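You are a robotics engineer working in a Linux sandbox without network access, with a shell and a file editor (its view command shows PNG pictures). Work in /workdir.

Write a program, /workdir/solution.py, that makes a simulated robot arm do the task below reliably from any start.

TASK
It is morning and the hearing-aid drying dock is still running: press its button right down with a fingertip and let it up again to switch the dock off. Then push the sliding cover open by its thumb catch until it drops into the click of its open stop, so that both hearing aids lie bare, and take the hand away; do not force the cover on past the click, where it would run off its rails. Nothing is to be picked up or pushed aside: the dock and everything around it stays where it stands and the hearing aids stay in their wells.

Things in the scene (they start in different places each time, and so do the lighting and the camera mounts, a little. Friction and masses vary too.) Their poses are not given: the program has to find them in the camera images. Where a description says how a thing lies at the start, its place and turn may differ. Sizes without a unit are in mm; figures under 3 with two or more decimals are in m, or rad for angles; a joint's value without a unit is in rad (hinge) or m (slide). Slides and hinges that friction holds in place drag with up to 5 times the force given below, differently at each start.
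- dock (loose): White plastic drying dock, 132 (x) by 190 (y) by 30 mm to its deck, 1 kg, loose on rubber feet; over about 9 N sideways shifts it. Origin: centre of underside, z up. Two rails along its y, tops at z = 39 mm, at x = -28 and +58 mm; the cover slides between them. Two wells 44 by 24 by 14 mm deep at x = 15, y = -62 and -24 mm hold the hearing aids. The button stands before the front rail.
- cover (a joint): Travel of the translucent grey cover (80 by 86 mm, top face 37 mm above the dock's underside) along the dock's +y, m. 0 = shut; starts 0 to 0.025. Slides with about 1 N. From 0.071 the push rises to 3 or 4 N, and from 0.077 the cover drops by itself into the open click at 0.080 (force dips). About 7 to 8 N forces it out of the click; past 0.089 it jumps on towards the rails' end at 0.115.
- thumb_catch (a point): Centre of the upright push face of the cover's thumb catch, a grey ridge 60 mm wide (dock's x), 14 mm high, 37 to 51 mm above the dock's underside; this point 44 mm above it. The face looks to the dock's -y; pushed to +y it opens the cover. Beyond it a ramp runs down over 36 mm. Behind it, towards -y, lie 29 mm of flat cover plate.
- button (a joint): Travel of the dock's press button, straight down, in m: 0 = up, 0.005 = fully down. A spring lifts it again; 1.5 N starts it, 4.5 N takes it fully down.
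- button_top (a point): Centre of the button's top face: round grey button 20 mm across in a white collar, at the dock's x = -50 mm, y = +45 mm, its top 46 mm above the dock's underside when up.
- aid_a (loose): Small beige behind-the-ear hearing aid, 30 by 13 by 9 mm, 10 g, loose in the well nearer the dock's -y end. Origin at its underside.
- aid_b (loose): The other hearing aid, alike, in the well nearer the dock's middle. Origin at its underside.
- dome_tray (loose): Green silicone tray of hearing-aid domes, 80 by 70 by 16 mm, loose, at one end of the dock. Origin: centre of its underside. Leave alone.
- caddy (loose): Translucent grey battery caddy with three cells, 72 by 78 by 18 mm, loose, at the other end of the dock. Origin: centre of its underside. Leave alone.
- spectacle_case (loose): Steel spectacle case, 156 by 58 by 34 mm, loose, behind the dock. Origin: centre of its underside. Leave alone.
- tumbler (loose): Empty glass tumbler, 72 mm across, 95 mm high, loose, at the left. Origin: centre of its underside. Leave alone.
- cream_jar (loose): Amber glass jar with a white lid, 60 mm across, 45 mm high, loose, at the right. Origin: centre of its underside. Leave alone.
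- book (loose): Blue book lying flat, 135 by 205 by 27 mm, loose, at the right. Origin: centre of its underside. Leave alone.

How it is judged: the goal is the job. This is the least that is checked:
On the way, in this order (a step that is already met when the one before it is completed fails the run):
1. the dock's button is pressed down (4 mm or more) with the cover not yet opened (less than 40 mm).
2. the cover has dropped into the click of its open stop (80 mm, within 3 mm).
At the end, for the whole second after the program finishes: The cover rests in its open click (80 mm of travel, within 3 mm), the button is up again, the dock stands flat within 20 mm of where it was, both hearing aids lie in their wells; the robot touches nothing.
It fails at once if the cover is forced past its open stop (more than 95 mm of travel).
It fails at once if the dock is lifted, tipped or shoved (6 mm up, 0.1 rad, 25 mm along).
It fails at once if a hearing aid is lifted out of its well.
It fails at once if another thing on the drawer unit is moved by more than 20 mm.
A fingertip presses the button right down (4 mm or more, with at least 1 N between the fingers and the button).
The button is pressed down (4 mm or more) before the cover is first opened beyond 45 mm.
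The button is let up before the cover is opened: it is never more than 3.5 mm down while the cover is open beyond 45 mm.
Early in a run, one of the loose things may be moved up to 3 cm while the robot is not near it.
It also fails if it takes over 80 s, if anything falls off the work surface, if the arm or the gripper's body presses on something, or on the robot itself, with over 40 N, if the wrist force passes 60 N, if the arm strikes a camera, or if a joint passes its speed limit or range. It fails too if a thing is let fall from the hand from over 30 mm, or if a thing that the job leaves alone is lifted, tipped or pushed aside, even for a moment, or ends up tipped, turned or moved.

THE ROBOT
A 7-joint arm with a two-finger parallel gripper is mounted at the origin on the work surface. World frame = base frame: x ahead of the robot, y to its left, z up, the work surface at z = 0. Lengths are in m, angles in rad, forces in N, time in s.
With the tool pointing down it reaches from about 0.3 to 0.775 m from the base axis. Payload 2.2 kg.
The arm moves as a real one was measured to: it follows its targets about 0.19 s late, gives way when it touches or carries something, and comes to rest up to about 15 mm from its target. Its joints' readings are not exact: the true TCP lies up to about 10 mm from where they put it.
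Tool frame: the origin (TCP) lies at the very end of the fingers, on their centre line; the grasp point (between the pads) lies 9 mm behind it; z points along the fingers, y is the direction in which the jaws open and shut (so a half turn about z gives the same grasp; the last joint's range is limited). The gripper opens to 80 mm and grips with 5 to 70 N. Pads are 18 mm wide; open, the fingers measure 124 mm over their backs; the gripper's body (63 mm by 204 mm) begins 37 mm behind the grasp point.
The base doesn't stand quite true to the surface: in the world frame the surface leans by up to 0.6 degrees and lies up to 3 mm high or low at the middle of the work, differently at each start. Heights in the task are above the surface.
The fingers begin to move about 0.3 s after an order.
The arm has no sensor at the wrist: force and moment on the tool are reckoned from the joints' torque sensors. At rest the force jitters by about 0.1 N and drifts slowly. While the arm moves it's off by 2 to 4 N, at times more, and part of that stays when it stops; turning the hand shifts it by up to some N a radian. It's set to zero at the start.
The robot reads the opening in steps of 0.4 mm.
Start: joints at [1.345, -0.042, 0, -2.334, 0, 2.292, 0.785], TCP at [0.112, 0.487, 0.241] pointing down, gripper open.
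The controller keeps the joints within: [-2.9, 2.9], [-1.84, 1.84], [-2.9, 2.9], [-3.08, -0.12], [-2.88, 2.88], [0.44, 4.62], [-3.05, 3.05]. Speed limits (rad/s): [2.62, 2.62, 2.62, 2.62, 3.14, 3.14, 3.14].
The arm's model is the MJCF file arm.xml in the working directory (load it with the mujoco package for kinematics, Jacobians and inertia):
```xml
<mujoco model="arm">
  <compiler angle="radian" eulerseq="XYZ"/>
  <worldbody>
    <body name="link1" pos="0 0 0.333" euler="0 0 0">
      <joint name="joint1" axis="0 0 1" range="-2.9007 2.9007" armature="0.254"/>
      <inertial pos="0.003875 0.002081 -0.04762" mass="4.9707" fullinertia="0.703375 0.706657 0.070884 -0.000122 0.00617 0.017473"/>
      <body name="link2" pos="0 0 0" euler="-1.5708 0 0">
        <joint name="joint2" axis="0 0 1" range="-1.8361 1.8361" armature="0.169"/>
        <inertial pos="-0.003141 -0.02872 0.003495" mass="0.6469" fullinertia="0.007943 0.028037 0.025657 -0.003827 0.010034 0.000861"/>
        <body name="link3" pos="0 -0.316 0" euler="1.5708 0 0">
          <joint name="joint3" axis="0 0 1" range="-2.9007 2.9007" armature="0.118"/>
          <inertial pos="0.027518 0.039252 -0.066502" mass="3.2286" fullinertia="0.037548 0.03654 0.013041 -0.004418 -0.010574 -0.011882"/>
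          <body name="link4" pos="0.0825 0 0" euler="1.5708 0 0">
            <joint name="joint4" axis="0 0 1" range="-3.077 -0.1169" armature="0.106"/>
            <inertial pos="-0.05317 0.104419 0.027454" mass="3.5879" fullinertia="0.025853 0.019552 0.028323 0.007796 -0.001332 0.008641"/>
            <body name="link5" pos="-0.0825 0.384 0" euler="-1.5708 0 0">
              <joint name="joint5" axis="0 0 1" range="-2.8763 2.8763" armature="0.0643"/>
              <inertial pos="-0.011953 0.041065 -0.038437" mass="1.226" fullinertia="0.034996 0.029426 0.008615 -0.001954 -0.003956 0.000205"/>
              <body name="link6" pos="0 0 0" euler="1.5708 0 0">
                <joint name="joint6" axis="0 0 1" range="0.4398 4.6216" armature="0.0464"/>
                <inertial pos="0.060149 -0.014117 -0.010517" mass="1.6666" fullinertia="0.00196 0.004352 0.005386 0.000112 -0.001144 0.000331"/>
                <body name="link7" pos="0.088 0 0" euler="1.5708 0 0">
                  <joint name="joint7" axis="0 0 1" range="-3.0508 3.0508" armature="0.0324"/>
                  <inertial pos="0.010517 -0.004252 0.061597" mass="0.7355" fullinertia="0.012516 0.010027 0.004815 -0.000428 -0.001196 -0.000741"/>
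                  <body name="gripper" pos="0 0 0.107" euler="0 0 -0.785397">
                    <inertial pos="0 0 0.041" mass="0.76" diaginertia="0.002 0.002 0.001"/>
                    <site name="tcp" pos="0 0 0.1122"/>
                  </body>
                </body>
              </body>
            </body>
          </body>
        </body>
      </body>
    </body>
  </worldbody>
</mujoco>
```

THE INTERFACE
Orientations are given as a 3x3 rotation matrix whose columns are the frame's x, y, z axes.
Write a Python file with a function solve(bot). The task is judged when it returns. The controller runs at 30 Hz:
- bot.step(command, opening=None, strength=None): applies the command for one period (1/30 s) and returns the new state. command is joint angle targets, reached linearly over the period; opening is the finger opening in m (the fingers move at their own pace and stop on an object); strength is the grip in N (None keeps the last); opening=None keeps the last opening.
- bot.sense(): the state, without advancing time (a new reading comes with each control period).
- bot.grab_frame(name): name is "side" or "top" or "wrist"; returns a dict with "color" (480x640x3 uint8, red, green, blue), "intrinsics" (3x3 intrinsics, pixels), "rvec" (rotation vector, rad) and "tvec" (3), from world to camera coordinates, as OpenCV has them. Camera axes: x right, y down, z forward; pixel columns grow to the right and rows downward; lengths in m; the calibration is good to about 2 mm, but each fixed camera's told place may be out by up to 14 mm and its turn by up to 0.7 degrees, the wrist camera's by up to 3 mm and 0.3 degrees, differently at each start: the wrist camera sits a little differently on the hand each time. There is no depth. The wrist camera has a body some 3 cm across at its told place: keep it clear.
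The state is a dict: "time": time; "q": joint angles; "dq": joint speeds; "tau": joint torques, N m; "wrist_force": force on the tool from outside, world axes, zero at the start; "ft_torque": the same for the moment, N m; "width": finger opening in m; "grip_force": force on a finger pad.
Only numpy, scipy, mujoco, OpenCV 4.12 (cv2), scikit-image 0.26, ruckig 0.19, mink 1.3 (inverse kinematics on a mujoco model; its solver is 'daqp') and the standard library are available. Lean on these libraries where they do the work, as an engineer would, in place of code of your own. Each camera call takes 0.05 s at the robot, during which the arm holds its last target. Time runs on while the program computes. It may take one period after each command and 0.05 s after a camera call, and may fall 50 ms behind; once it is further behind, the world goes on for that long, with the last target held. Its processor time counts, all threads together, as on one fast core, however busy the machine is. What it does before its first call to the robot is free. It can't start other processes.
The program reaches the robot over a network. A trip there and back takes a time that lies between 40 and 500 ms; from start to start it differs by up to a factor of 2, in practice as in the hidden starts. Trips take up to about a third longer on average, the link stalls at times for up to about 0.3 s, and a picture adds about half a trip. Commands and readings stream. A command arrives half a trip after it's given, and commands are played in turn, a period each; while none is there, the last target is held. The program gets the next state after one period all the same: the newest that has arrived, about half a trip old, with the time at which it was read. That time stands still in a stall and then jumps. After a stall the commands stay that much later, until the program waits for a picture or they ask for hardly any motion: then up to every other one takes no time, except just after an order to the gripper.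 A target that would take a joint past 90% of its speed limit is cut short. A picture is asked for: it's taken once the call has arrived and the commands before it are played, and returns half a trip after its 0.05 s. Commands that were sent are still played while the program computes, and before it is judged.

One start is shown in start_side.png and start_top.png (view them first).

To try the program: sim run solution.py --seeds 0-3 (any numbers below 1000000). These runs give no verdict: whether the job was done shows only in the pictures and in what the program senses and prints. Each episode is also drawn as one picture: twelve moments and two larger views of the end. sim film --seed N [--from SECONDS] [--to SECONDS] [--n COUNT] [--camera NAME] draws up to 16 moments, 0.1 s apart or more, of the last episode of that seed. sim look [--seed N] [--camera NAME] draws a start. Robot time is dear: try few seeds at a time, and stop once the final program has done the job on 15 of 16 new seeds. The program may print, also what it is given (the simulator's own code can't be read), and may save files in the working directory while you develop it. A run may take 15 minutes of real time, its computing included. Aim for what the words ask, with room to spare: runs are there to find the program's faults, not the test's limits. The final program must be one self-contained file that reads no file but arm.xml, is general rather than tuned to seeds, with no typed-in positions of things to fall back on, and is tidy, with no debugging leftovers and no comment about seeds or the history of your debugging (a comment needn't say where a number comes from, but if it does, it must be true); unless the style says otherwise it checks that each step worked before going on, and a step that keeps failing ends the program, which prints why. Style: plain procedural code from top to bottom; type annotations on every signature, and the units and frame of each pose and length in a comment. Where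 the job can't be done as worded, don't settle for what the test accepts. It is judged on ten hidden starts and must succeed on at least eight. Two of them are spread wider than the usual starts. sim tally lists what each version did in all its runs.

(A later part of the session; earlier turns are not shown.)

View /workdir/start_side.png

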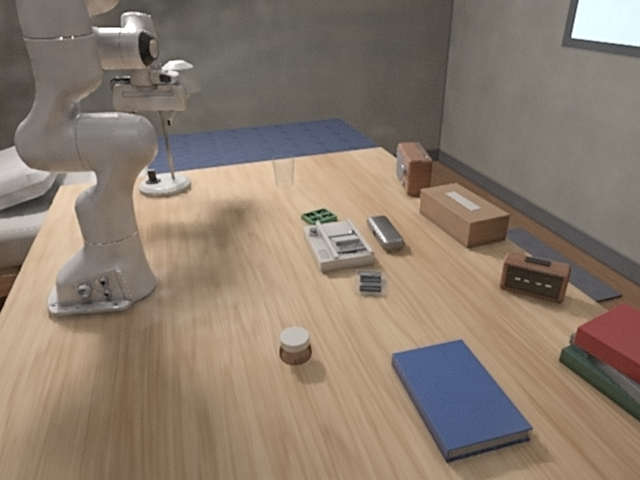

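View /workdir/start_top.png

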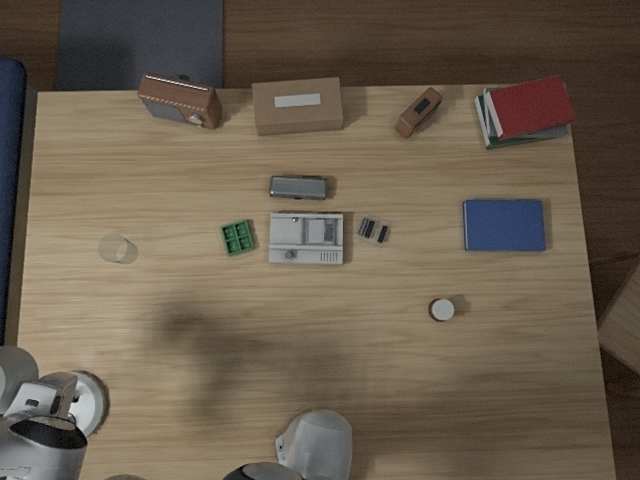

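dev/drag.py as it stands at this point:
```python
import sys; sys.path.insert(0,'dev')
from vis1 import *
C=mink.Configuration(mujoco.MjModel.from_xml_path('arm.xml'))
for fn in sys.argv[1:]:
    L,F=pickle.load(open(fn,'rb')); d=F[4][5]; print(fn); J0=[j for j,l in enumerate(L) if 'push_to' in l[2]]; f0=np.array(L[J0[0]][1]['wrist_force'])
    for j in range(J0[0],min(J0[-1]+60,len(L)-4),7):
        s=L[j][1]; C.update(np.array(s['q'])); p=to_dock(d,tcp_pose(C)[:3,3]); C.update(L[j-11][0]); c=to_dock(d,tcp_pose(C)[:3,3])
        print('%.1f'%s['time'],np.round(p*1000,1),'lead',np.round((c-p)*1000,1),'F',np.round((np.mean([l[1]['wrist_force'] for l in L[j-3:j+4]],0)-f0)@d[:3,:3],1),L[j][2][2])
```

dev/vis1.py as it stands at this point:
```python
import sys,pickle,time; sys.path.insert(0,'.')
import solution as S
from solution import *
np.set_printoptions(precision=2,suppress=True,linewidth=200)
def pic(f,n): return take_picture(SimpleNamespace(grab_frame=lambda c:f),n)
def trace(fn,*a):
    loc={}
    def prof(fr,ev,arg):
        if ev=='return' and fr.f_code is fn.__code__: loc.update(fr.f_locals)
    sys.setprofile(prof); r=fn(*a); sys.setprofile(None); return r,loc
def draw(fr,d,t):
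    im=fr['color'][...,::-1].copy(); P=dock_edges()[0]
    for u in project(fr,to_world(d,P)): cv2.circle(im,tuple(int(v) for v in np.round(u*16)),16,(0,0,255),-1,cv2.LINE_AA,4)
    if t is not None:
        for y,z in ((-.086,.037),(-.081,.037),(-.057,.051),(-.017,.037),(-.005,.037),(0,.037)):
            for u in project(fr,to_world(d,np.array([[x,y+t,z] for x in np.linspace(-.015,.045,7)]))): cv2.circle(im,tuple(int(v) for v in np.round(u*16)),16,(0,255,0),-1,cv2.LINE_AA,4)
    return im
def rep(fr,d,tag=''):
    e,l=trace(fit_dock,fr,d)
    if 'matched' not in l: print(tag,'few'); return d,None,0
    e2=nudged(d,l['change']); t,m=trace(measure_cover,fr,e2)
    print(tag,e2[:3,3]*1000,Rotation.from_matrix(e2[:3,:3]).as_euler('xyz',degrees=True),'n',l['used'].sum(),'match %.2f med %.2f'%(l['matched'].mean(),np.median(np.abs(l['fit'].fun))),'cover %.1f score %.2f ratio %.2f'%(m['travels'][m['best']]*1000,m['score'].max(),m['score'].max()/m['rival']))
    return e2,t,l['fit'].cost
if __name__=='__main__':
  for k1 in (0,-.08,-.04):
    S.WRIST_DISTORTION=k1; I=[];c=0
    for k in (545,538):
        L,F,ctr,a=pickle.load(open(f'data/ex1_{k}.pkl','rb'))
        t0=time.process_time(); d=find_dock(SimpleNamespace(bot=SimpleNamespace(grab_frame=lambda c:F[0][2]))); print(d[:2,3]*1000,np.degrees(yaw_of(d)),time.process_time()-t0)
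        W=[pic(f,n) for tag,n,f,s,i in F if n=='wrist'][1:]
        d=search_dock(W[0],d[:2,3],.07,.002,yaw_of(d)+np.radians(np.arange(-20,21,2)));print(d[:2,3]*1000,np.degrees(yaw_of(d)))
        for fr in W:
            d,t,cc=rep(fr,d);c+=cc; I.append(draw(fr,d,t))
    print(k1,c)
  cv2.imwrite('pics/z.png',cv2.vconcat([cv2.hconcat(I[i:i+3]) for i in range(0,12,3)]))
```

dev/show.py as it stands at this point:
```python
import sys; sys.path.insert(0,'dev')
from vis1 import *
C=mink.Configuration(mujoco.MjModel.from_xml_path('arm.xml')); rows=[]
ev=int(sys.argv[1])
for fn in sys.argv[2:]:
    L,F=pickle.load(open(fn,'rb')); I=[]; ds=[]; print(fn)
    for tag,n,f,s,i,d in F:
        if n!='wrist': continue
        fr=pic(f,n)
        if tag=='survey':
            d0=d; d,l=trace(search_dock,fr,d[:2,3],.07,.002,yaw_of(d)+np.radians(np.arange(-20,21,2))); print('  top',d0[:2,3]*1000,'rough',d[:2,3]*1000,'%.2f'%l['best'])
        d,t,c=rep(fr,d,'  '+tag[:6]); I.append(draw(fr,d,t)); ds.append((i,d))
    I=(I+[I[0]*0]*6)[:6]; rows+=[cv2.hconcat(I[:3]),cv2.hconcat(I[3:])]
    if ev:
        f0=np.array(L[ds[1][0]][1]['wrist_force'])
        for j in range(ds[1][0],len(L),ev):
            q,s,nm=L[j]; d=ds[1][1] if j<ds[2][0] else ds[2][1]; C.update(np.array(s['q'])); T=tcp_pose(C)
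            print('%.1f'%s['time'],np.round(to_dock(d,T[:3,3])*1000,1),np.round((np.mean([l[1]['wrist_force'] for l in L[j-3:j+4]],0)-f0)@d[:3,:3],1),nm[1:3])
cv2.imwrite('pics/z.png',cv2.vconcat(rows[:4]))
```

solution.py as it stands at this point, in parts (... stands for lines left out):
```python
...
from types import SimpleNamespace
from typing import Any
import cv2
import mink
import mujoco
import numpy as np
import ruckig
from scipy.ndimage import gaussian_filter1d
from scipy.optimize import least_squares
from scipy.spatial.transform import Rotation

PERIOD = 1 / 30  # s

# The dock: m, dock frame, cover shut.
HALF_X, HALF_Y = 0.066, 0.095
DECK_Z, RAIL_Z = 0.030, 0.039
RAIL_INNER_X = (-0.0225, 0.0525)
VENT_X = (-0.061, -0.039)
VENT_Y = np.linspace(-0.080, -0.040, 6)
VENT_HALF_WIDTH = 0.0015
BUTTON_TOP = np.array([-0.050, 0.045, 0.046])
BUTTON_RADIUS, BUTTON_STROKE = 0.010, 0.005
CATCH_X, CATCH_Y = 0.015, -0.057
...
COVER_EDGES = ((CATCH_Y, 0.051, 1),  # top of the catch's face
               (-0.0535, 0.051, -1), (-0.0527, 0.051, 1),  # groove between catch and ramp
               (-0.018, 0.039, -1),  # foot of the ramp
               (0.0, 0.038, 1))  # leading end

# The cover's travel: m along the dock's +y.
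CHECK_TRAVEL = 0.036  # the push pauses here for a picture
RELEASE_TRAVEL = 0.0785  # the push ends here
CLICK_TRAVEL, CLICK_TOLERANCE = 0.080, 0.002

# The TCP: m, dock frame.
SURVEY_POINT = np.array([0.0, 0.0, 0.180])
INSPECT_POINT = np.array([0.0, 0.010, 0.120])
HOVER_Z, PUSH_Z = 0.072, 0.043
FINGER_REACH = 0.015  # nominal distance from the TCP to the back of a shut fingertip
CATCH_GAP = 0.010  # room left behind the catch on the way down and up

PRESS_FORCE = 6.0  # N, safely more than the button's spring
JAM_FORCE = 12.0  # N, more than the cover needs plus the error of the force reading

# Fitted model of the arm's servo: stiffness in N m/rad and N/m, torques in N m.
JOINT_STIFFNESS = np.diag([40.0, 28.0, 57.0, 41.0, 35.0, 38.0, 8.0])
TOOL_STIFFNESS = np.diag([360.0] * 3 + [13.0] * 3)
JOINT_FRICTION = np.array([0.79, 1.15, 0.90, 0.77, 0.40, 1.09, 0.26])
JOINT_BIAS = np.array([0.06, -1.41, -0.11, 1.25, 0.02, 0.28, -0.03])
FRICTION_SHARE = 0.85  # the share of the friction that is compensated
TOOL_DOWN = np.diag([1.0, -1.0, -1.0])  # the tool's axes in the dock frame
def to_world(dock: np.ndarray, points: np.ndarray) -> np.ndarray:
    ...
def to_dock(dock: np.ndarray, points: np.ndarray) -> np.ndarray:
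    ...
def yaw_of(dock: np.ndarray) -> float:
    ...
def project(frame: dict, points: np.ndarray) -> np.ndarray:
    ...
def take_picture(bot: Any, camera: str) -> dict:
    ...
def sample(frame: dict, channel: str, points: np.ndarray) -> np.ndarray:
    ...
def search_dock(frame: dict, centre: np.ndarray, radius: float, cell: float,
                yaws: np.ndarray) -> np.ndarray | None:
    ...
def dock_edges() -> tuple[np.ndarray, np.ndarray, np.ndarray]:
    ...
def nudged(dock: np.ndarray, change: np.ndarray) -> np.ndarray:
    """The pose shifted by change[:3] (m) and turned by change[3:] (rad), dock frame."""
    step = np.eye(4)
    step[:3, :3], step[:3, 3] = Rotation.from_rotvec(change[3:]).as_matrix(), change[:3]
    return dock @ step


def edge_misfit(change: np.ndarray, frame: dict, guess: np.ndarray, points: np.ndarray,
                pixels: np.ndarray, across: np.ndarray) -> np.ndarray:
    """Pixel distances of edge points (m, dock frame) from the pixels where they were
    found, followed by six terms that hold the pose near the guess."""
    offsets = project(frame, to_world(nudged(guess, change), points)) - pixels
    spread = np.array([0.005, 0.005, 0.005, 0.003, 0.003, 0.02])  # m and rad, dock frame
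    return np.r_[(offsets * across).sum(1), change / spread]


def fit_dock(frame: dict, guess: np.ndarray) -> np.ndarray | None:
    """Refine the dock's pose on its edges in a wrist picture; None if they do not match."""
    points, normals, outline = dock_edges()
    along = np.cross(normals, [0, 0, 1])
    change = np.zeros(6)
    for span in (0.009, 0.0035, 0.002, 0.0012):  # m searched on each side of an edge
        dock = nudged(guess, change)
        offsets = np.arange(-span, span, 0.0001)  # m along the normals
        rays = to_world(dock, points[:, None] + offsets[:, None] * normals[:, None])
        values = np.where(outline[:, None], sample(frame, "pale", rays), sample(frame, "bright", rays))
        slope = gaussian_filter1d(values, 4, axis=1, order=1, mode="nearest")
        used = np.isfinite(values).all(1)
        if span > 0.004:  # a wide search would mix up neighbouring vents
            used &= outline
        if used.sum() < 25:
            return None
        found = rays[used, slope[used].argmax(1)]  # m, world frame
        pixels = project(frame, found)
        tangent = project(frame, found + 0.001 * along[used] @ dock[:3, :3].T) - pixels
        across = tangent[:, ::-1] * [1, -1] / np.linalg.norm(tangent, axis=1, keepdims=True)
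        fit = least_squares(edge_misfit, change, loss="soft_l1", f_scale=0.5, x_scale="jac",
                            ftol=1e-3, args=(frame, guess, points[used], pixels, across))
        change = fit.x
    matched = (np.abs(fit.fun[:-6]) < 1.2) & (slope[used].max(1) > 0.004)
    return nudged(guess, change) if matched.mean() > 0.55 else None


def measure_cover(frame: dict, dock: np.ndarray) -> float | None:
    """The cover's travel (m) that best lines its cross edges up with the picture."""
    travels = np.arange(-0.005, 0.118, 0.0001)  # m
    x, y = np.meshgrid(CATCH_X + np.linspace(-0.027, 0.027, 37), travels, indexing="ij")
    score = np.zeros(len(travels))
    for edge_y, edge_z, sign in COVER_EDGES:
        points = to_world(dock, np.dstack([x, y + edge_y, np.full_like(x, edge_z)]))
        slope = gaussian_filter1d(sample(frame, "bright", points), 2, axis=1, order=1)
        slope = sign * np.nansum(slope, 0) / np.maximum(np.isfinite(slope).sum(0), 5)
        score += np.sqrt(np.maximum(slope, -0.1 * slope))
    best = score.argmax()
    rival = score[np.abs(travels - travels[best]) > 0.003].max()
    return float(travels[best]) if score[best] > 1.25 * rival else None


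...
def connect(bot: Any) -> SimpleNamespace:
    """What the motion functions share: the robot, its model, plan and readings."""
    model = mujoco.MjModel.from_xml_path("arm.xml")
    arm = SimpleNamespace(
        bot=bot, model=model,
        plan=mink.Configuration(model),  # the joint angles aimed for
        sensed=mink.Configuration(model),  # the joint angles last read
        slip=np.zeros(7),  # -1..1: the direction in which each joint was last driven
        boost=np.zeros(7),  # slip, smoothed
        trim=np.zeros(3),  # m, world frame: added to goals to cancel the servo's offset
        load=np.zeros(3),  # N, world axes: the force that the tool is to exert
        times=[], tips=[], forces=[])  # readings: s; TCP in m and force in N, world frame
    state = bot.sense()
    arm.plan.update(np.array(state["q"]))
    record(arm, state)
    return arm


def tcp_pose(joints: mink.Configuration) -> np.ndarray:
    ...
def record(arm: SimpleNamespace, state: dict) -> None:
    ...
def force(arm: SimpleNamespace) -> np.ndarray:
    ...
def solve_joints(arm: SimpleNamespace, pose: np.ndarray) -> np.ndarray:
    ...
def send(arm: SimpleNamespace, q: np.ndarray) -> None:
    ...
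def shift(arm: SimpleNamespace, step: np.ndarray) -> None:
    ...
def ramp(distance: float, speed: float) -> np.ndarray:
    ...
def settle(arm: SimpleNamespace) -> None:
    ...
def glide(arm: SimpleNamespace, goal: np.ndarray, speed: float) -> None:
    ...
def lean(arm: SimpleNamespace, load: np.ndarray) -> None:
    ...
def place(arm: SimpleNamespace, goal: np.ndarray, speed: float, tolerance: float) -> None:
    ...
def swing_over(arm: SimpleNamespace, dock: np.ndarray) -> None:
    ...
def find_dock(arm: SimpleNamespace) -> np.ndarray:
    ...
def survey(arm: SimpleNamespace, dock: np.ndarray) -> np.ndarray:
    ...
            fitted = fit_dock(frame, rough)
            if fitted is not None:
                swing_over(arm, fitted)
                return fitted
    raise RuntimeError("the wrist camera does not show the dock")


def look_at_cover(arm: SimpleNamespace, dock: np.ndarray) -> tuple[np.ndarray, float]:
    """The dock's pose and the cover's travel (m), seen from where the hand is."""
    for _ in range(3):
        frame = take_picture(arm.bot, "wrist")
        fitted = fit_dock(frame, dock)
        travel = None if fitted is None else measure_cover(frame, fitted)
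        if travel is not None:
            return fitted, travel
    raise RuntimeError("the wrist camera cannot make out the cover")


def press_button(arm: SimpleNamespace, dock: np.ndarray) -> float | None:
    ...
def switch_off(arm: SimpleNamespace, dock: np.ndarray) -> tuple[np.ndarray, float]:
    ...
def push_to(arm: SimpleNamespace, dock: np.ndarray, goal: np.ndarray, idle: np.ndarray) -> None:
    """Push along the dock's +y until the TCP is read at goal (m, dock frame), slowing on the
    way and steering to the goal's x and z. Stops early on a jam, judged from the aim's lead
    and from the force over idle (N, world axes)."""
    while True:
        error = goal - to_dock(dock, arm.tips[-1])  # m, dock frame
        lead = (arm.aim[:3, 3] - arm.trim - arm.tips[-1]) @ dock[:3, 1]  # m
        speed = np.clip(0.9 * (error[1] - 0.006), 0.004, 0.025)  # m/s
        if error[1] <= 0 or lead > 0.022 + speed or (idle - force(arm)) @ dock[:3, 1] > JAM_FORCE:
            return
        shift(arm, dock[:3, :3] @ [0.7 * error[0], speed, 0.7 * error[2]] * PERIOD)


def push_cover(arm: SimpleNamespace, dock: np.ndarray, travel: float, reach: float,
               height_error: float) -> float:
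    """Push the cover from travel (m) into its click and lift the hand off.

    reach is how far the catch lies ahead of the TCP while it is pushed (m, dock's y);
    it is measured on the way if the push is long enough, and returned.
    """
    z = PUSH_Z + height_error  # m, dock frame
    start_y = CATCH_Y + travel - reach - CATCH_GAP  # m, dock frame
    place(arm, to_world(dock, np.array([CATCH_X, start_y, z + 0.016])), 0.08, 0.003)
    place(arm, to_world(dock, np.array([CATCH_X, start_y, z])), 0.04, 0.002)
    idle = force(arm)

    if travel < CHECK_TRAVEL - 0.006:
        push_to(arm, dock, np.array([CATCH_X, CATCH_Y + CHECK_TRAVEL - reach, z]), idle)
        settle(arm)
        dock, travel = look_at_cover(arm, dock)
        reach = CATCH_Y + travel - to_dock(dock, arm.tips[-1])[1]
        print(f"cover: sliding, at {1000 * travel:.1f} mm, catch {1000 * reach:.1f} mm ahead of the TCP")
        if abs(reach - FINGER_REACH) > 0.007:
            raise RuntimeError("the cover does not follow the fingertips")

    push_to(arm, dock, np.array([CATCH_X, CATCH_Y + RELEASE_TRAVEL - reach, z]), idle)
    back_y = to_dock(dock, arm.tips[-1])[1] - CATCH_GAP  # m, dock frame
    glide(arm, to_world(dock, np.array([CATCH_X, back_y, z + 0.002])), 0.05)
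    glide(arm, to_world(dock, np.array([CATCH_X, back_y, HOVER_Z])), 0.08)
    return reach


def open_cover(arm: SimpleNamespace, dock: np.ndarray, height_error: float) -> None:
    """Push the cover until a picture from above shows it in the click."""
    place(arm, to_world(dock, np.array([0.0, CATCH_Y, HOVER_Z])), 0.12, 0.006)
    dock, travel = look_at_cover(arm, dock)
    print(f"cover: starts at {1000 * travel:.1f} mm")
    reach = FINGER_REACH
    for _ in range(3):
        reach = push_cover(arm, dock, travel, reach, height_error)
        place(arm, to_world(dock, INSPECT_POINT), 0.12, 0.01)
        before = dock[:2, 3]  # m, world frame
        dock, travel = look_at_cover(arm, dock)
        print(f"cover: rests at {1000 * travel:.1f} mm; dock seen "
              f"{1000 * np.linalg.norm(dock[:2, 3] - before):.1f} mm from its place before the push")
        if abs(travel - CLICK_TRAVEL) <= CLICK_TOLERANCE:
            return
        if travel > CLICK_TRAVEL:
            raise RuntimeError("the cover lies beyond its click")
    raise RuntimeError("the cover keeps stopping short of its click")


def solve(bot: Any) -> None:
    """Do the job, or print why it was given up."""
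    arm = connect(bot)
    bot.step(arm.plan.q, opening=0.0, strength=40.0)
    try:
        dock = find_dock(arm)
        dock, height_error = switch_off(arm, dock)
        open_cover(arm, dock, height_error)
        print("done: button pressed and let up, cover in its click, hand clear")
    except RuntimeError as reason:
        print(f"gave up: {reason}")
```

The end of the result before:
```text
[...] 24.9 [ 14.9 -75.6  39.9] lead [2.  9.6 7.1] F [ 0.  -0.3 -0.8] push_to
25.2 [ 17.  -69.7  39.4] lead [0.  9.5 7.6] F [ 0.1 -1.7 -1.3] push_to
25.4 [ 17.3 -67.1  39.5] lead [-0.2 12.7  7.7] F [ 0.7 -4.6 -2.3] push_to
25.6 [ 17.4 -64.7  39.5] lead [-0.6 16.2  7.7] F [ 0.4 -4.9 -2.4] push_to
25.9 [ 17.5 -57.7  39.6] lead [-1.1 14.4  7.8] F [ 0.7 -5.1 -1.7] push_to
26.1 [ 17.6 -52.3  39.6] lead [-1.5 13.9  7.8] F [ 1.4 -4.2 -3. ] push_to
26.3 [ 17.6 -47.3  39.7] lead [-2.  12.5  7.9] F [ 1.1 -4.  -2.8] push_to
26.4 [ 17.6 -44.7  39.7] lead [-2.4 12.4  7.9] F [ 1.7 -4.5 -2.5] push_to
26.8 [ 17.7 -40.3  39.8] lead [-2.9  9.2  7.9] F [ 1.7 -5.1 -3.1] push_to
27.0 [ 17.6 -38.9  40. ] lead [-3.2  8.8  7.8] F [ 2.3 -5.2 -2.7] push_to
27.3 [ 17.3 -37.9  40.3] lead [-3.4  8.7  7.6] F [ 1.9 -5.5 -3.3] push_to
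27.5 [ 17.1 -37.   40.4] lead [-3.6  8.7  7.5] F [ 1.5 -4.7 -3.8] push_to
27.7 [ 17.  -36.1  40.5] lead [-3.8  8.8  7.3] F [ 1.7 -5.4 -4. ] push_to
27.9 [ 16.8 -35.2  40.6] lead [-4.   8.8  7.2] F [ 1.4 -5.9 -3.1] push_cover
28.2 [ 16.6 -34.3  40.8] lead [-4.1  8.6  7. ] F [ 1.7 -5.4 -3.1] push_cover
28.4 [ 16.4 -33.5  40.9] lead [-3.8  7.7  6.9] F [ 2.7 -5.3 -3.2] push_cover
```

```bash
cd /workdir; python - <<'EOF'
s=open('solution.py').read()
def R(a,b):
    global s
    assert s.count(a)==1,a
    s=s.replace(a,b)
R("(-0.0225, 0.0525)","(-0.0223, 0.0520)")
R('''def fit_dock(frame: dict, guess: np.ndarray) -> np.ndarray | None:
    """Refine the dock's pose on its edges in a wrist picture; None if they do not match."""
''','''def fit_dock(frame: dict, guess: np.ndarray) -> np.ndarray | None:
    """Refine a guess of the dock's pose (m, world frame) on its edges in a wrist picture;
    None if they do not match."""
    # From very close, too little of the dock shows to tell its height: the guess is kept.
    camera = -Rotation.from_rotvec(frame["rvec"]).inv().apply(frame["tvec"])  # m, world frame
    height_doubt = 0.005 if to_dock(guess, camera)[2] > 0.15 else 0.0001  # m
    doubt = np.array([0.005, 0.005, height_doubt, 0.003, 0.003, 0.02])  # m and rad, dock frame
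''')
R('''def edge_misfit(change: np.ndarray, frame: dict, guess: np.ndarray, points: np.ndarray,
                pixels: np.ndarray, across: np.ndarray)''','''def edge_misfit(change: np.ndarray, frame: dict, guess: np.ndarray, doubt: np.ndarray,
                points: np.ndarray, pixels: np.ndarray, across: np.ndarray)''')
R('''    spread = np.array([0.005, 0.005, 0.005, 0.003, 0.003, 0.02])  # m and rad, dock frame
''','')
R("change / spread","change / doubt")
R("args=(frame, guess, points","args=(frame, guess, doubt, points")
R('''def measure_cover(frame: dict, dock: np.ndarray) -> float | None:
    """The cover's travel (m) that best lines its cross edges up with the picture."""
    travels = np.arange(-0.005, 0.118, 0.0001)''','''def measure_cover(frame: dict, dock: np.ndarray, most: float) -> float | None:
    """The cover's travel (m, up to most) that lines its cross edges up with the picture;
    None if no travel stands out."""
    travels = np.arange(-0.005, most, 0.0001)''')
R('''def look_at_cover(arm: SimpleNamespace, dock: np.ndarray) -> tuple[np.ndarray, float]:
    """The dock's pose and the cover's travel (m), seen''','''def look_at_cover(arm: SimpleNamespace, dock: np.ndarray, most: float) -> tuple[np.ndarray, float]:
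    """The dock's pose and the cover's travel (m, up to most), seen''')
R("measure_cover(frame, fitted)","measure_cover(frame, fitted, most)")
R('''look_at_cover(arm, dock)
        reach =''','''look_at_cover(arm, dock, HALF_TRAVEL)
        reach =''')
R('''look_at_cover(arm, dock)
    print(f"cover: starts''','''look_at_cover(arm, dock, HALF_TRAVEL)
    print(f"cover: starts''')
R("look_at_cover(arm, dock)\n","look_at_cover(arm, dock, FULL_TRAVEL)\n")
R("0.080, 0.002\n","0.080, 0.002\nHALF_TRAVEL, FULL_TRAVEL = 0.055, 0.115\n")
R('''        shift(arm, dock[:3, :3] @ [0.7 * error[0], speed, 0.7 * error[2]] * PERIOD)
''','''        # The fingertips stick to the catch, so steering out small errors would only tug the dock.
        steer = 0.7 * (error - np.clip(error, -0.003, 0.003))  # m/s, dock frame
        if lead > speed:
            arm.load += 0.05 * (-STEADY_FORCE * dock[:3, 2] - arm.load)
        shift(arm, dock[:3, :3] @ [steer[0], speed, steer[2]] * PERIOD)
''')
R("JAM_FORCE = ","STEADY_FORCE = 2.0  # N downwards while pushing, to keep the dock's feet gripping\nJAM_FORCE = ")
R('''    back_y = to_dock''','''    arm.load = np.zeros(3)
    back_y = to_dock''')
R('''        print(f"gave up: {reason}")
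''','''        print(f"gave up: {reason}")
        if arm.tips[-1][2] < INSPECT_POINT[2]:
            arm.load = np.zeros(3)
            glide(arm, arm.tips[-1], 0.05)
            glide(arm, np.r_[arm.tips[-1][:2], INSPECT_POINT[2]], 0.08)
''')
R('''    record(arm, state)
    return arm''','''    arm.aim = tcp_pose(arm.plan)  # the TCP pose aimed for: m, world frame
    record(arm, state)
    return arm''')
open('solution.py','w').write(s)
EOF
sed -i "s/def rep(fr,d,tag=''):/def rep(fr,d,tag='',most=.055):/; s/trace(measure_cover,fr,e2)/trace(measure_cover,fr,e2,most)/" dev/vis1.py
sed -i "s/d,t,c=rep(fr,d,'  '+tag\[:6\])/C.update(np.array(s['q'])); d,t,c=rep(fr,d,'  '+tag[:6],.115 if tcp_pose(C)[2,3]>.1 else .055)/" dev/show.py
python dev/show.py 0 $(ls -tr data/r_*); python dev/fake.py | grep -v '\['
mkdir -p data/old; mv data/r_* data/old; cat solution.py dev/tail.py > dev/logged.py; sim run dev/logged.py --seeds 3-4; python dev/show.py 0 $(ls -tr data/r_*); python dev/drag.py $(ls -tr data/r_*)
```

View /workdir/pics/z.png

```text
data/r_85656.pkl
  top [ 484. -112.] rough [ 472. -120.] 0.80
  survey [ 473.26 -121.45    3.51] [ -0.11  -0.18 -55.73] n 238 match 0.93 med 0.35 cover 9.9 score 0.73 ratio 2.37
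  switch [ 474.45 -119.26    3.66] [ -0.24  -0.22 -55.53] n 112 match 0.83 med 0.35 cover 22.3 score 0.31 ratio 1.05
  look_a [ 472.34 -119.04    2.39] [ -0.07   0.05 -55.54] n 84 match 0.99 med 0.23 cover 10.1 score 0.93 ratio 2.09
  look_a [ 472.23 -118.72    2.26] [  0.01   0.16 -55.54] n 64 match 0.94 med 0.31 cover 38.6 score 1.06 ratio 1.91
  look_a [ 472.23 -118.72    2.26] [  0.03   0.17 -55.56] n 64 match 0.92 med 0.32 cover 38.6 score 1.07 ratio 2.06
  look_a [ 472.21 -118.73    2.26] [  0.08   0.18 -55.58] n 64 match 0.94 med 0.26 cover 38.7 score 1.07 ratio 2.12
data/r_68719.pkl
  top [504. -24.] rough [506. -22.] 0.75
  survey [507.51 -22.02   3.86] [-0.8  -0.44 28.18] n 238 match 0.97 med 0.35 cover 4.6 score 0.77 ratio 2.26
  switch [507.66 -18.98   3.57] [-0.85 -0.71 28.42] n 111 match 0.84 med 0.30 cover 4.9 score 0.34 ratio 1.05
  look_a [506.56 -22.45   2.03] [-0.84  0.03 28.41] n 86 match 0.97 med 0.24 cover 5.1 score 0.97 ratio 2.20
  look_a [506.56 -22.6    1.96] [-0.68  0.13 28.45] n 64 match 0.95 med 0.42 cover 40.1 score 1.02 ratio 1.82
  look_a [506.51 -22.63   1.96] [-0.72  0.19 28.48] n 64 match 0.92 med 0.39 cover 40.0 score 1.01 ratio 1.86
  look_a [506.58 -22.58   1.96] [-0.73  0.12 28.51] n 64 match 0.94 med 0.38 cover 40.0 score 1.00 ratio 1.81
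button: firm stop at 7.4 N, -0.2 mm from the height seen
cover: starts at 10.0 mm
cover: sliding, at 38.1 mm, catch 14.9 mm ahead of the TCP
cover: rests at 79.8 mm; dock seen 0.0 mm from its place before the push
done: button pressed and let up, cover in its click, hand clear
34.86666666666725 80.22544693506504 0.941464619
button: firm stop at 7.1 N, -0.1 mm from the height seen
cover: starts at 10.0 mm
cover: sliding, at 38.2 mm, catch 14.5 mm ahead of the TCP
cover: rests at 79.8 mm; dock seen 0.0 mm from its place before the push
done: button pressed and let up, cover in its click, hand clear
35.73333333333387 79.81195997451856 0.91628713
button: firm stop at 7.8 N, -0.2 mm from the height seen
cover: starts at 10.0 mm
cover: sliding, at 37.4 mm, catch 14.9 mm ahead of the TCP
cover: rests at 79.8 mm; dock seen 0.0 mm from its place before the push
done: button pressed and let up, cover in its click, hand clear
34.56666666666727 79.83762673728192 1.0068404000000002
seed 3: ran (38.85 s, 0.1 s of it while the program computed)
  peaks (forces smoothed over 0.04 s; joint_speed as a share of its limit): {'wrist_N': 8.11, 'joint_speed': 0.28}
  printed:
    button: firm stop at 6.1 N, -2.9 mm from the height seen
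    cover: starts at 5.1 mm
    cover: sliding, at 40.1 mm, catch 16.1 mm ahead of the TCP
    cover: rests at 78.6 mm; dock seen 1.9 mm from its place before the push
    done: button pressed and let up, cover in its click, hand clear
    data/r_68719.pkl
seed 4: ran (39.84 s, 0.12 s of it while the program computed)
  peaks (forces smoothed over 0.04 s; joint_speed as a share of its limit): {'wrist_N': 10.22, 'joint_speed': 0.27}
  printed:
    button: firm stop at 8.5 N, +0.5 mm from the height seen
    cover: starts at 3.6 mm
    cover: sliding, at 36.7 mm, catch 15.2 mm ahead of the TCP
    cover: rests at 79.6 mm; dock seen 5.4 mm from its place before the push
    done: button pressed and let up, cover in its click, hand clear
    data/r_53109.pkl
seed 3 drawn, picture: /workdir/pics/film_6_3.png
seed 4 drawn, picture: /workdir/pics/film_6_4.png
2 run
data/r_53109.pkl
  top [516.  96.] rough [528.  88.] 0.77
  survey [529.54  87.98   5.46] [-0.24  0.14  4.85] n 238 match 0.93 med 0.33 cover 4.9 score 0.75 ratio 2.34
  switch [529.47  90.58   5.13] [-0.6   0.03  5.22] n 112 match 0.83 med 0.29 cover 4.8 score 0.38 ratio 1.15
  look_a [524.22  88.31   4.96] [-1.28 -1.49  5.29] n 74 match 0.65 med 0.25 cover 3.6 score 0.86 ratio 2.23
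  look_a [521.37  89.2    4.88] [-1.93 -1.48  5.64] n 64 match 0.67 med 0.45 cover 36.7 score 0.99 ratio 1.86
  look_a [528.88  91.02   5.21] [-0.73  0.04  5.33] n 236 match 0.86 med 0.29 cover 79.6 score 0.88 ratio 2.18
data/r_68719.pkl
  top [504. -24.] rough [506. -22.] 0.75
  survey [507.51 -22.02   3.86] [-0.8  -0.44 28.18] n 238 match 0.97 med 0.35 cover 4.6 score 0.77 ratio 2.26
  switch [507.58 -19.02   3.5 ] [-0.86 -0.61 28.42] n 112 match 0.83 med 0.30 cover 4.8 score 0.34 ratio 1.17
  look_a [506.59 -22.45   1.99] [-0.86 -0.03 28.42] n 86 match 0.98 med 0.27 cover 5.1 score 0.96 ratio 2.18
  look_a [506.48 -22.7    1.96] [-0.74  0.25 28.51] n 63 match 0.94 med 0.38 cover 40.1 score 0.99 ratio 1.86
  look_a [507.78 -20.96   3.76] [-0.82 -0.56 28.33] n 222 match 0.96 med 0.27 cover 78.6 score 0.81 ratio 2.07
data/r_53109.pkl
21.5 [ 14.8 -77.8  43.5] lead [ 7.5 -1.6 -0.8] F [ 0. -0. -0.] push_to
21.8 [ 14.8 -77.8  43.5] lead [ 7.5 -1.6 -0.8] F [-0.   0.1  0.1] push_to
22.0 [ 14.9 -77.7  43.5] lead [4.5 4.6 1.4] F [0.3 0.  0. ] push_to
22.2 [ 15.3 -74.   43.7] lead [2.4 7.9 3.6] F [ 1.6 -0.9 -0.9] push_to
22.5 [ 15.8 -67.4  43.9] lead [1.6 7.2 4.6] F [ 0.6 -3.9 -0.6] push_to
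22.7 [ 15.9 -65.8  43.9] lead [ 1.5 11.4  4.9] F [-0.  -4.4 -0.1] push_to
22.9 [ 16.  -60.7  43.9] lead [ 1.5 11.8  4.4] F [ 0.5 -5.   0.3] push_to
23.1 [ 16.1 -54.1  44. ] lead [ 1.6 10.3  3.1] F [-0.3 -4.7  1.6] push_to
23.4 [ 16.2 -50.   44.1] lead [ 1.7 10.2  1.3] F [-0.4 -4.8  1.3] push_to
23.6 [ 16.2 -45.9  44.2] lead [ 1.9  8.9 -0.9] F [ 0.4 -4.7  0.1] push_to
23.9 [ 16.3 -43.7  44.2] lead [ 2.1  8.6 -2.6] F [ 0.2 -4.7  0.5] push_to
24.1 [ 16.3 -42.4  44.3] lead [ 2.1  8.3 -3.3] F [ 0.2 -4.6  0.6] push_to
24.3 [ 16.3 -41.6  44.3] lead [ 2.2  8.4 -3.7] F [ 0.7 -4.4  0.7] push_to
24.6 [ 16.2 -40.7  44.3] lead [ 2.3  8.4 -4. ] F [ 1.3 -4.2  0.3] push_to
24.8 [ 16.2 -39.8  44.3] lead [ 2.5  8.5 -4.2] F [ 1.9 -4.1  0.4] push_to
25.0 [ 16.2 -38.8  44.3] lead [ 2.7  8.4 -4.4] F [ 1.6 -4.1  0.2] push_to
25.3 [ 16.3 -37.9  44.3] lead [ 2.9  8.5 -4.5] F [ 1.7 -4.3  0.1] push_to
25.5 [ 16.3 -37.   44.3] lead [ 3.2  8.5 -4.7] F [ 1.7 -4.8  0.3] push_to
25.7 [ 16.3 -36.1  44.4] lead [ 3.5  8.5 -4.8] F [ 2.6 -4.4  0.5] push_to
25.9 [ 16.3 -35.4  44.4] lead [ 3.8  8.8 -4.9] F [ 2.8 -4.1  1.3] push_cover
26.2 [ 16.3 -34.4  44.4] lead [ 4.   8.4 -5. ] F [ 3.2 -3.9  0.8] push_cover
26.4 [ 16.3 -33.8  44.4] lead [ 4.   7.9 -5. ] F [ 2.5 -3.9 -0.2] push_cover
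27.2 [ 16.3 -33.8  44.4] lead [ 4.   7.8 -5. ] F [ 2.3 -3.7 -0. ] push_to
27.4 [ 16.3 -33.8  44.4] lead [ 4.   8.7 -5. ] F [ 2.4 -3.7  0.1] push_to
27.7 [ 16.3 -32.1  44.4] lead [ 4.3 12.9 -5.2] F [ 2.4 -4.8  0.5] push_to
27.9 [ 16.4 -26.7  44.5] lead [ 4.5 13.4 -5.5] F [ 2.1 -4.7  0.9] push_to
28.1 [ 16.5 -19.5  44.7] lead [ 4.2 12.1 -5.7] F [ 2.2 -4.9 -0.1] push_to
28.3 [ 16.6 -15.6  44.8] lead [ 3.9 14.1 -5.8] F [ 3.1 -5.3  0.5] push_to
28.6 [16.7 -9.  44.9] lead [ 3.5 12.2 -6. ] F [ 2.3 -5.2  1.3] push_to
28.8 [16.8 -4.9 44.9] lead [ 3.2 11.9 -6.1] F [ 2.7 -4.7  0.8] push_to
29.0 [16.4 -0.9 44.4] lead [ 3.  10.3 -5.5] F [ 3.1 -3.3  0.9] push_to
29.3 [16.4  0.6 44.4] lead [ 1.2 10.2 -4.8] F [ 3.5 -4.1 -0.4] push_to
29.5 [16.4  1.8 44.5] lead [-0.7  9.7 -3.6] F [ 2.7 -4.4 -1.2] push_to
29.7 [16.4  3.4 44.5] lead [-1.7  9.  -2.8] F [ 2.8 -4.4 -2.1] push_to
30.0 [16.5  5.1 44.6] lead [-2.2  8.1 -2.1] F [ 3.7 -4.9 -2.2] push_to
30.2 [16.5  5.5 44.6] lead [-2.5  8.6 -1.3] F [ 4.1 -4.3 -2.6] push_to
30.4 [16.5  6.  44.7] lead [-3.   9.  -0.4] F [ 4.6 -3.7 -3.8] push_to
30.7 [16.5  6.5 44.7] lead [-3.4  9.4  0.6] F [ 4.4 -3.4 -3.7] push_to
30.9 [16.5  6.7 44.7] lead [-3.9 10.1  1.6] F [ 4.1 -3.9 -3.7] push_to
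31.1 [16.5  6.8 44.7] lead [-4.2 10.9  2.2] F [ 3.8 -4.6 -3.7] push_to
31.4 [16.4  6.9 44.7] lead [-4.4 11.7  2.2] F [ 3.7 -5.4 -3.2] push_to
31.6 [16.4  7.1 44.7] lead [-4.6 12.5  2.2] F [ 3.4 -6.2 -2.8] push_to
31.9 [16.4  7.2 44.7] lead [-4.8 13.3  2.2] F [ 3.3 -7.  -2.5] push_to
32.0 [16.4  7.3 44.7] lead [-5.  14.1  2.2] F [ 2.9 -7.7 -1.9] push_to
32.3 [16.4  7.5 44.7] lead [-5.2 14.9  2.2] F [ 2.4 -8.  -2. ] push_to
32.6 [16.4  7.6 44.7] lead [-5.4 15.7  2.2] F [ 2.3 -8.2 -1.9] push_to
32.8 [16.3  7.6 44.7] lead [-5.6 16.6  2.2] F [ 2.2 -8.4 -1.3] push_to
33.0 [16.3  7.8 44.7] lead [-5.7 17.4  2.2] F [ 1.8 -9.1 -0.6] push_to
33.3 [16.3  7.9 44.7] lead [-5.9 18.2  2.2] F [ 1.7 -9.5 -0.1] push_to
33.5 [16.3  8.  44.7] lead [-6.1 19.   2.1] F [ 1.9 -9.8  0.1] push_to
33.7 [16.3  8.1 44.7] lead [-6.3 19.8  2.1] F [  2.2 -10.5   0.2] glide
33.8 [16.3  8.1 44.7] lead [-6.4 20.7  2.1] F [  2.5 -10.7   0.4] glide
34.2 [16.3  9.8 44.8] lead [-5.3 17.   5.6] F [ 3.1 -9.4 -0.8] glide
34.4 [15.9 11.9 44.9] lead [-5.8  7.8  7.9] F [ 3.1 -8.3 -1.3] glide
34.7 [16.  11.7 44.9] lead [-4.8 -2.3  8.9] F [ 2.9 -5.8 -1.9] glide
34.9 [16.1 10.1 44.9] lead [ -3.6 -10.    9.7] F [ 2.4 -1.7 -2.3] glide
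35.1 [16.3  5.2 45.1] lead [-2.8 -8.3  9.7] F [ 1.4  0.6 -1.6] glide
35.4 [17.1 -2.4 46.1] lead [-4.4 -0.8  9.2] F [ 1.6  0.  -2.1] glide
35.6 [17.1 -3.1 46.4] lead [-4.9  1.7 15.7] F [ 1.   0.5 -2.7] glide
data/r_68719.pkl
24.2 [ 14.1 -75.7  39.8] lead [ 4.9 -5.8 -1. ] F [ 0.1 -0.   0.1] push_to
24.4 [ 14.1 -75.7  39.8] lead [ 4.9 -5.8 -1. ] F [0.1 0.  0.1] push_to
24.7 [ 14.1 -75.7  39.8] lead [3.3 2.1 4.7] F [ 0.  -0.1 -0. ] push_to
24.9 [ 14.9 -75.4  40. ] lead [1.8 9.6 7. ] F [ 0.  -0.3 -0.8] push_to
25.2 [ 16.8 -69.5  39.4] lead [-0.2  9.5  7.6] F [ 0.1 -1.7 -1.3] push_to
25.4 [ 17.1 -67.   39.4] lead [-0.4 12.9  7.6] F [ 0.8 -4.6 -2.3] push_to
25.6 [ 17.1 -64.6  39.4] lead [-0.5 16.2  7.6] F [ 0.4 -4.9 -2.3] push_to
25.9 [ 17.3 -57.5  39.5] lead [-0.6 14.4  7.5] F [ 0.6 -5.1 -1.6] push_to
26.1 [ 17.3 -52.1  39.5] lead [-1.  14.1  6.5] F [ 1.1 -4.2 -2.6] push_to
26.3 [ 17.4 -47.2  39.5] lead [-1.3 12.8  5.7] F [ 0.5 -4.1 -1.8] push_to
26.4 [ 17.4 -44.6  39.5] lead [-1.4 12.7  5.2] F [ 1.  -4.6 -1.1] push_to
26.8 [ 17.5 -40.3  39.6] lead [-1.6  9.7  4.9] F [ 0.8 -5.2 -1.2] push_to
27.0 [ 17.5 -38.9  39.6] lead [-1.7  9.3  4.6] F [ 1.2 -5.2 -0.6] push_to
27.3 [ 17.5 -37.8  39.6] lead [-1.7  9.2  4.4] F [ 0.7 -5.6 -1. ] push_to
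27.5 [ 17.5 -36.9  39.6] lead [-1.8  9.2  4.3] F [ 0.1 -4.8 -1.4] push_to
27.7 [ 17.6 -36.   39.6] lead [-1.8  9.2  4.2] F [ 0.1 -5.4 -1.6] push_to
27.9 [ 17.6 -35.1  39.6] lead [-1.9  9.3  4.2] F [-0.2 -6.  -0.7] push_cover
28.2 [ 17.6 -34.1  39.6] lead [-1.9  8.9  4.2] F [ 0.  -5.5 -0.7] push_cover
28.4 [ 17.6 -33.3  39.6] lead [-1.9  8.1  4.1] F [ 0.9 -5.4 -0.9] push_cover
29.3 [ 17.6 -33.3  39.6] lead [-1.9  8.   4.1] F [ 1.2 -5.2 -0.9] push_to
29.6 [ 17.6 -33.3  39.6] lead [-1.9  8.   4.1] F [ 1.3 -5.1 -0.8] push_to
29.8 [ 17.6 -33.   39.6] lead [-1.9 12.8  4.2] F [ 1.2 -5.  -0.4] push_to
30.0 [ 17.7 -29.3  39.6] lead [-2.  14.9  4.2] F [ 1.2 -5.2  0.5] push_to
30.2 [ 17.8 -24.8  39.6] lead [-2.1 16.2  4.2] F [ 0.4 -5.  -0.1] push_to
30.4 [ 17.9 -17.8  39.7] lead [-2.2 15.   4.2] F [ 0.7 -5.  -0.9] push_to
30.7 [ 18.  -10.8  39.8] lead [-2.4 13.1  4.1] F [ 1.  -4.5  0.3] push_to
30.9 [18.1 -5.8 39.8] lead [-2.5 11.9  4.1] F [ 1.1 -4.4  0.2] push_to
31.2 [18.1 -2.  39.9] lead [-2.6 10.5  4.1] F [ 1.3 -5.  -0.5] push_to
31.4 [18.1 -0.  39.9] lead [-2.6  9.9  4. ] F [ 1.2 -4.9 -0.6] push_to
31.6 [18.1  0.9 39.9] lead [-2.6  9.9  4. ] F [ 1.3 -5.1 -0.6] push_to
31.9 [18.1  1.6 39.9] lead [-2.6 10.2  4. ] F [ 1.3 -5.4 -0.5] push_to
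32.1 [18.1  2.6 39.9] lead [-2.7 10.   4. ] F [ 1.9 -4.7 -0.9] push_to
32.3 [18.1  4.  39.9] lead [-2.7  9.5  4. ] F [ 0.7 -4.2 -0.8] push_to
32.6 [18.2  6.2 39.9] lead [-2.8  8.4  4. ] F [ 0.1 -4.5 -0.7] glide
32.7 [18.2  6.6 40. ] lead [-2.9  8.9  4. ] F [ 0.5 -4.7 -0.2] glide
33.0 [18.3  7.1 40.2] lead [-0.7  2.1  3.6] F [ 1.5 -4.3 -1.5] glide
33.3 [18.2  7.  40.2] lead [ 0.1 -5.   1.6] F [ 1.6 -3.1 -1.5] glide
33.5 [17.  6. 40.] lead [  1.7 -11.8   2.7] F [ 0.6 -1.4 -2. ] glide
33.7 [16.2  1.4 41.1] lead [  2.6 -10.4   2. ] F [ 0.7  0.2 -2.2] glide
34.0 [15.7 -6.  43.2] lead [ 1.7 -2.2  3.9] F [ 0.6  0.4 -2. ] glide
34.2 [15.9 -6.2 43.6] lead [-1.9  0.6 14.4] F [ 0.9  0.3 -2.4] glide
```

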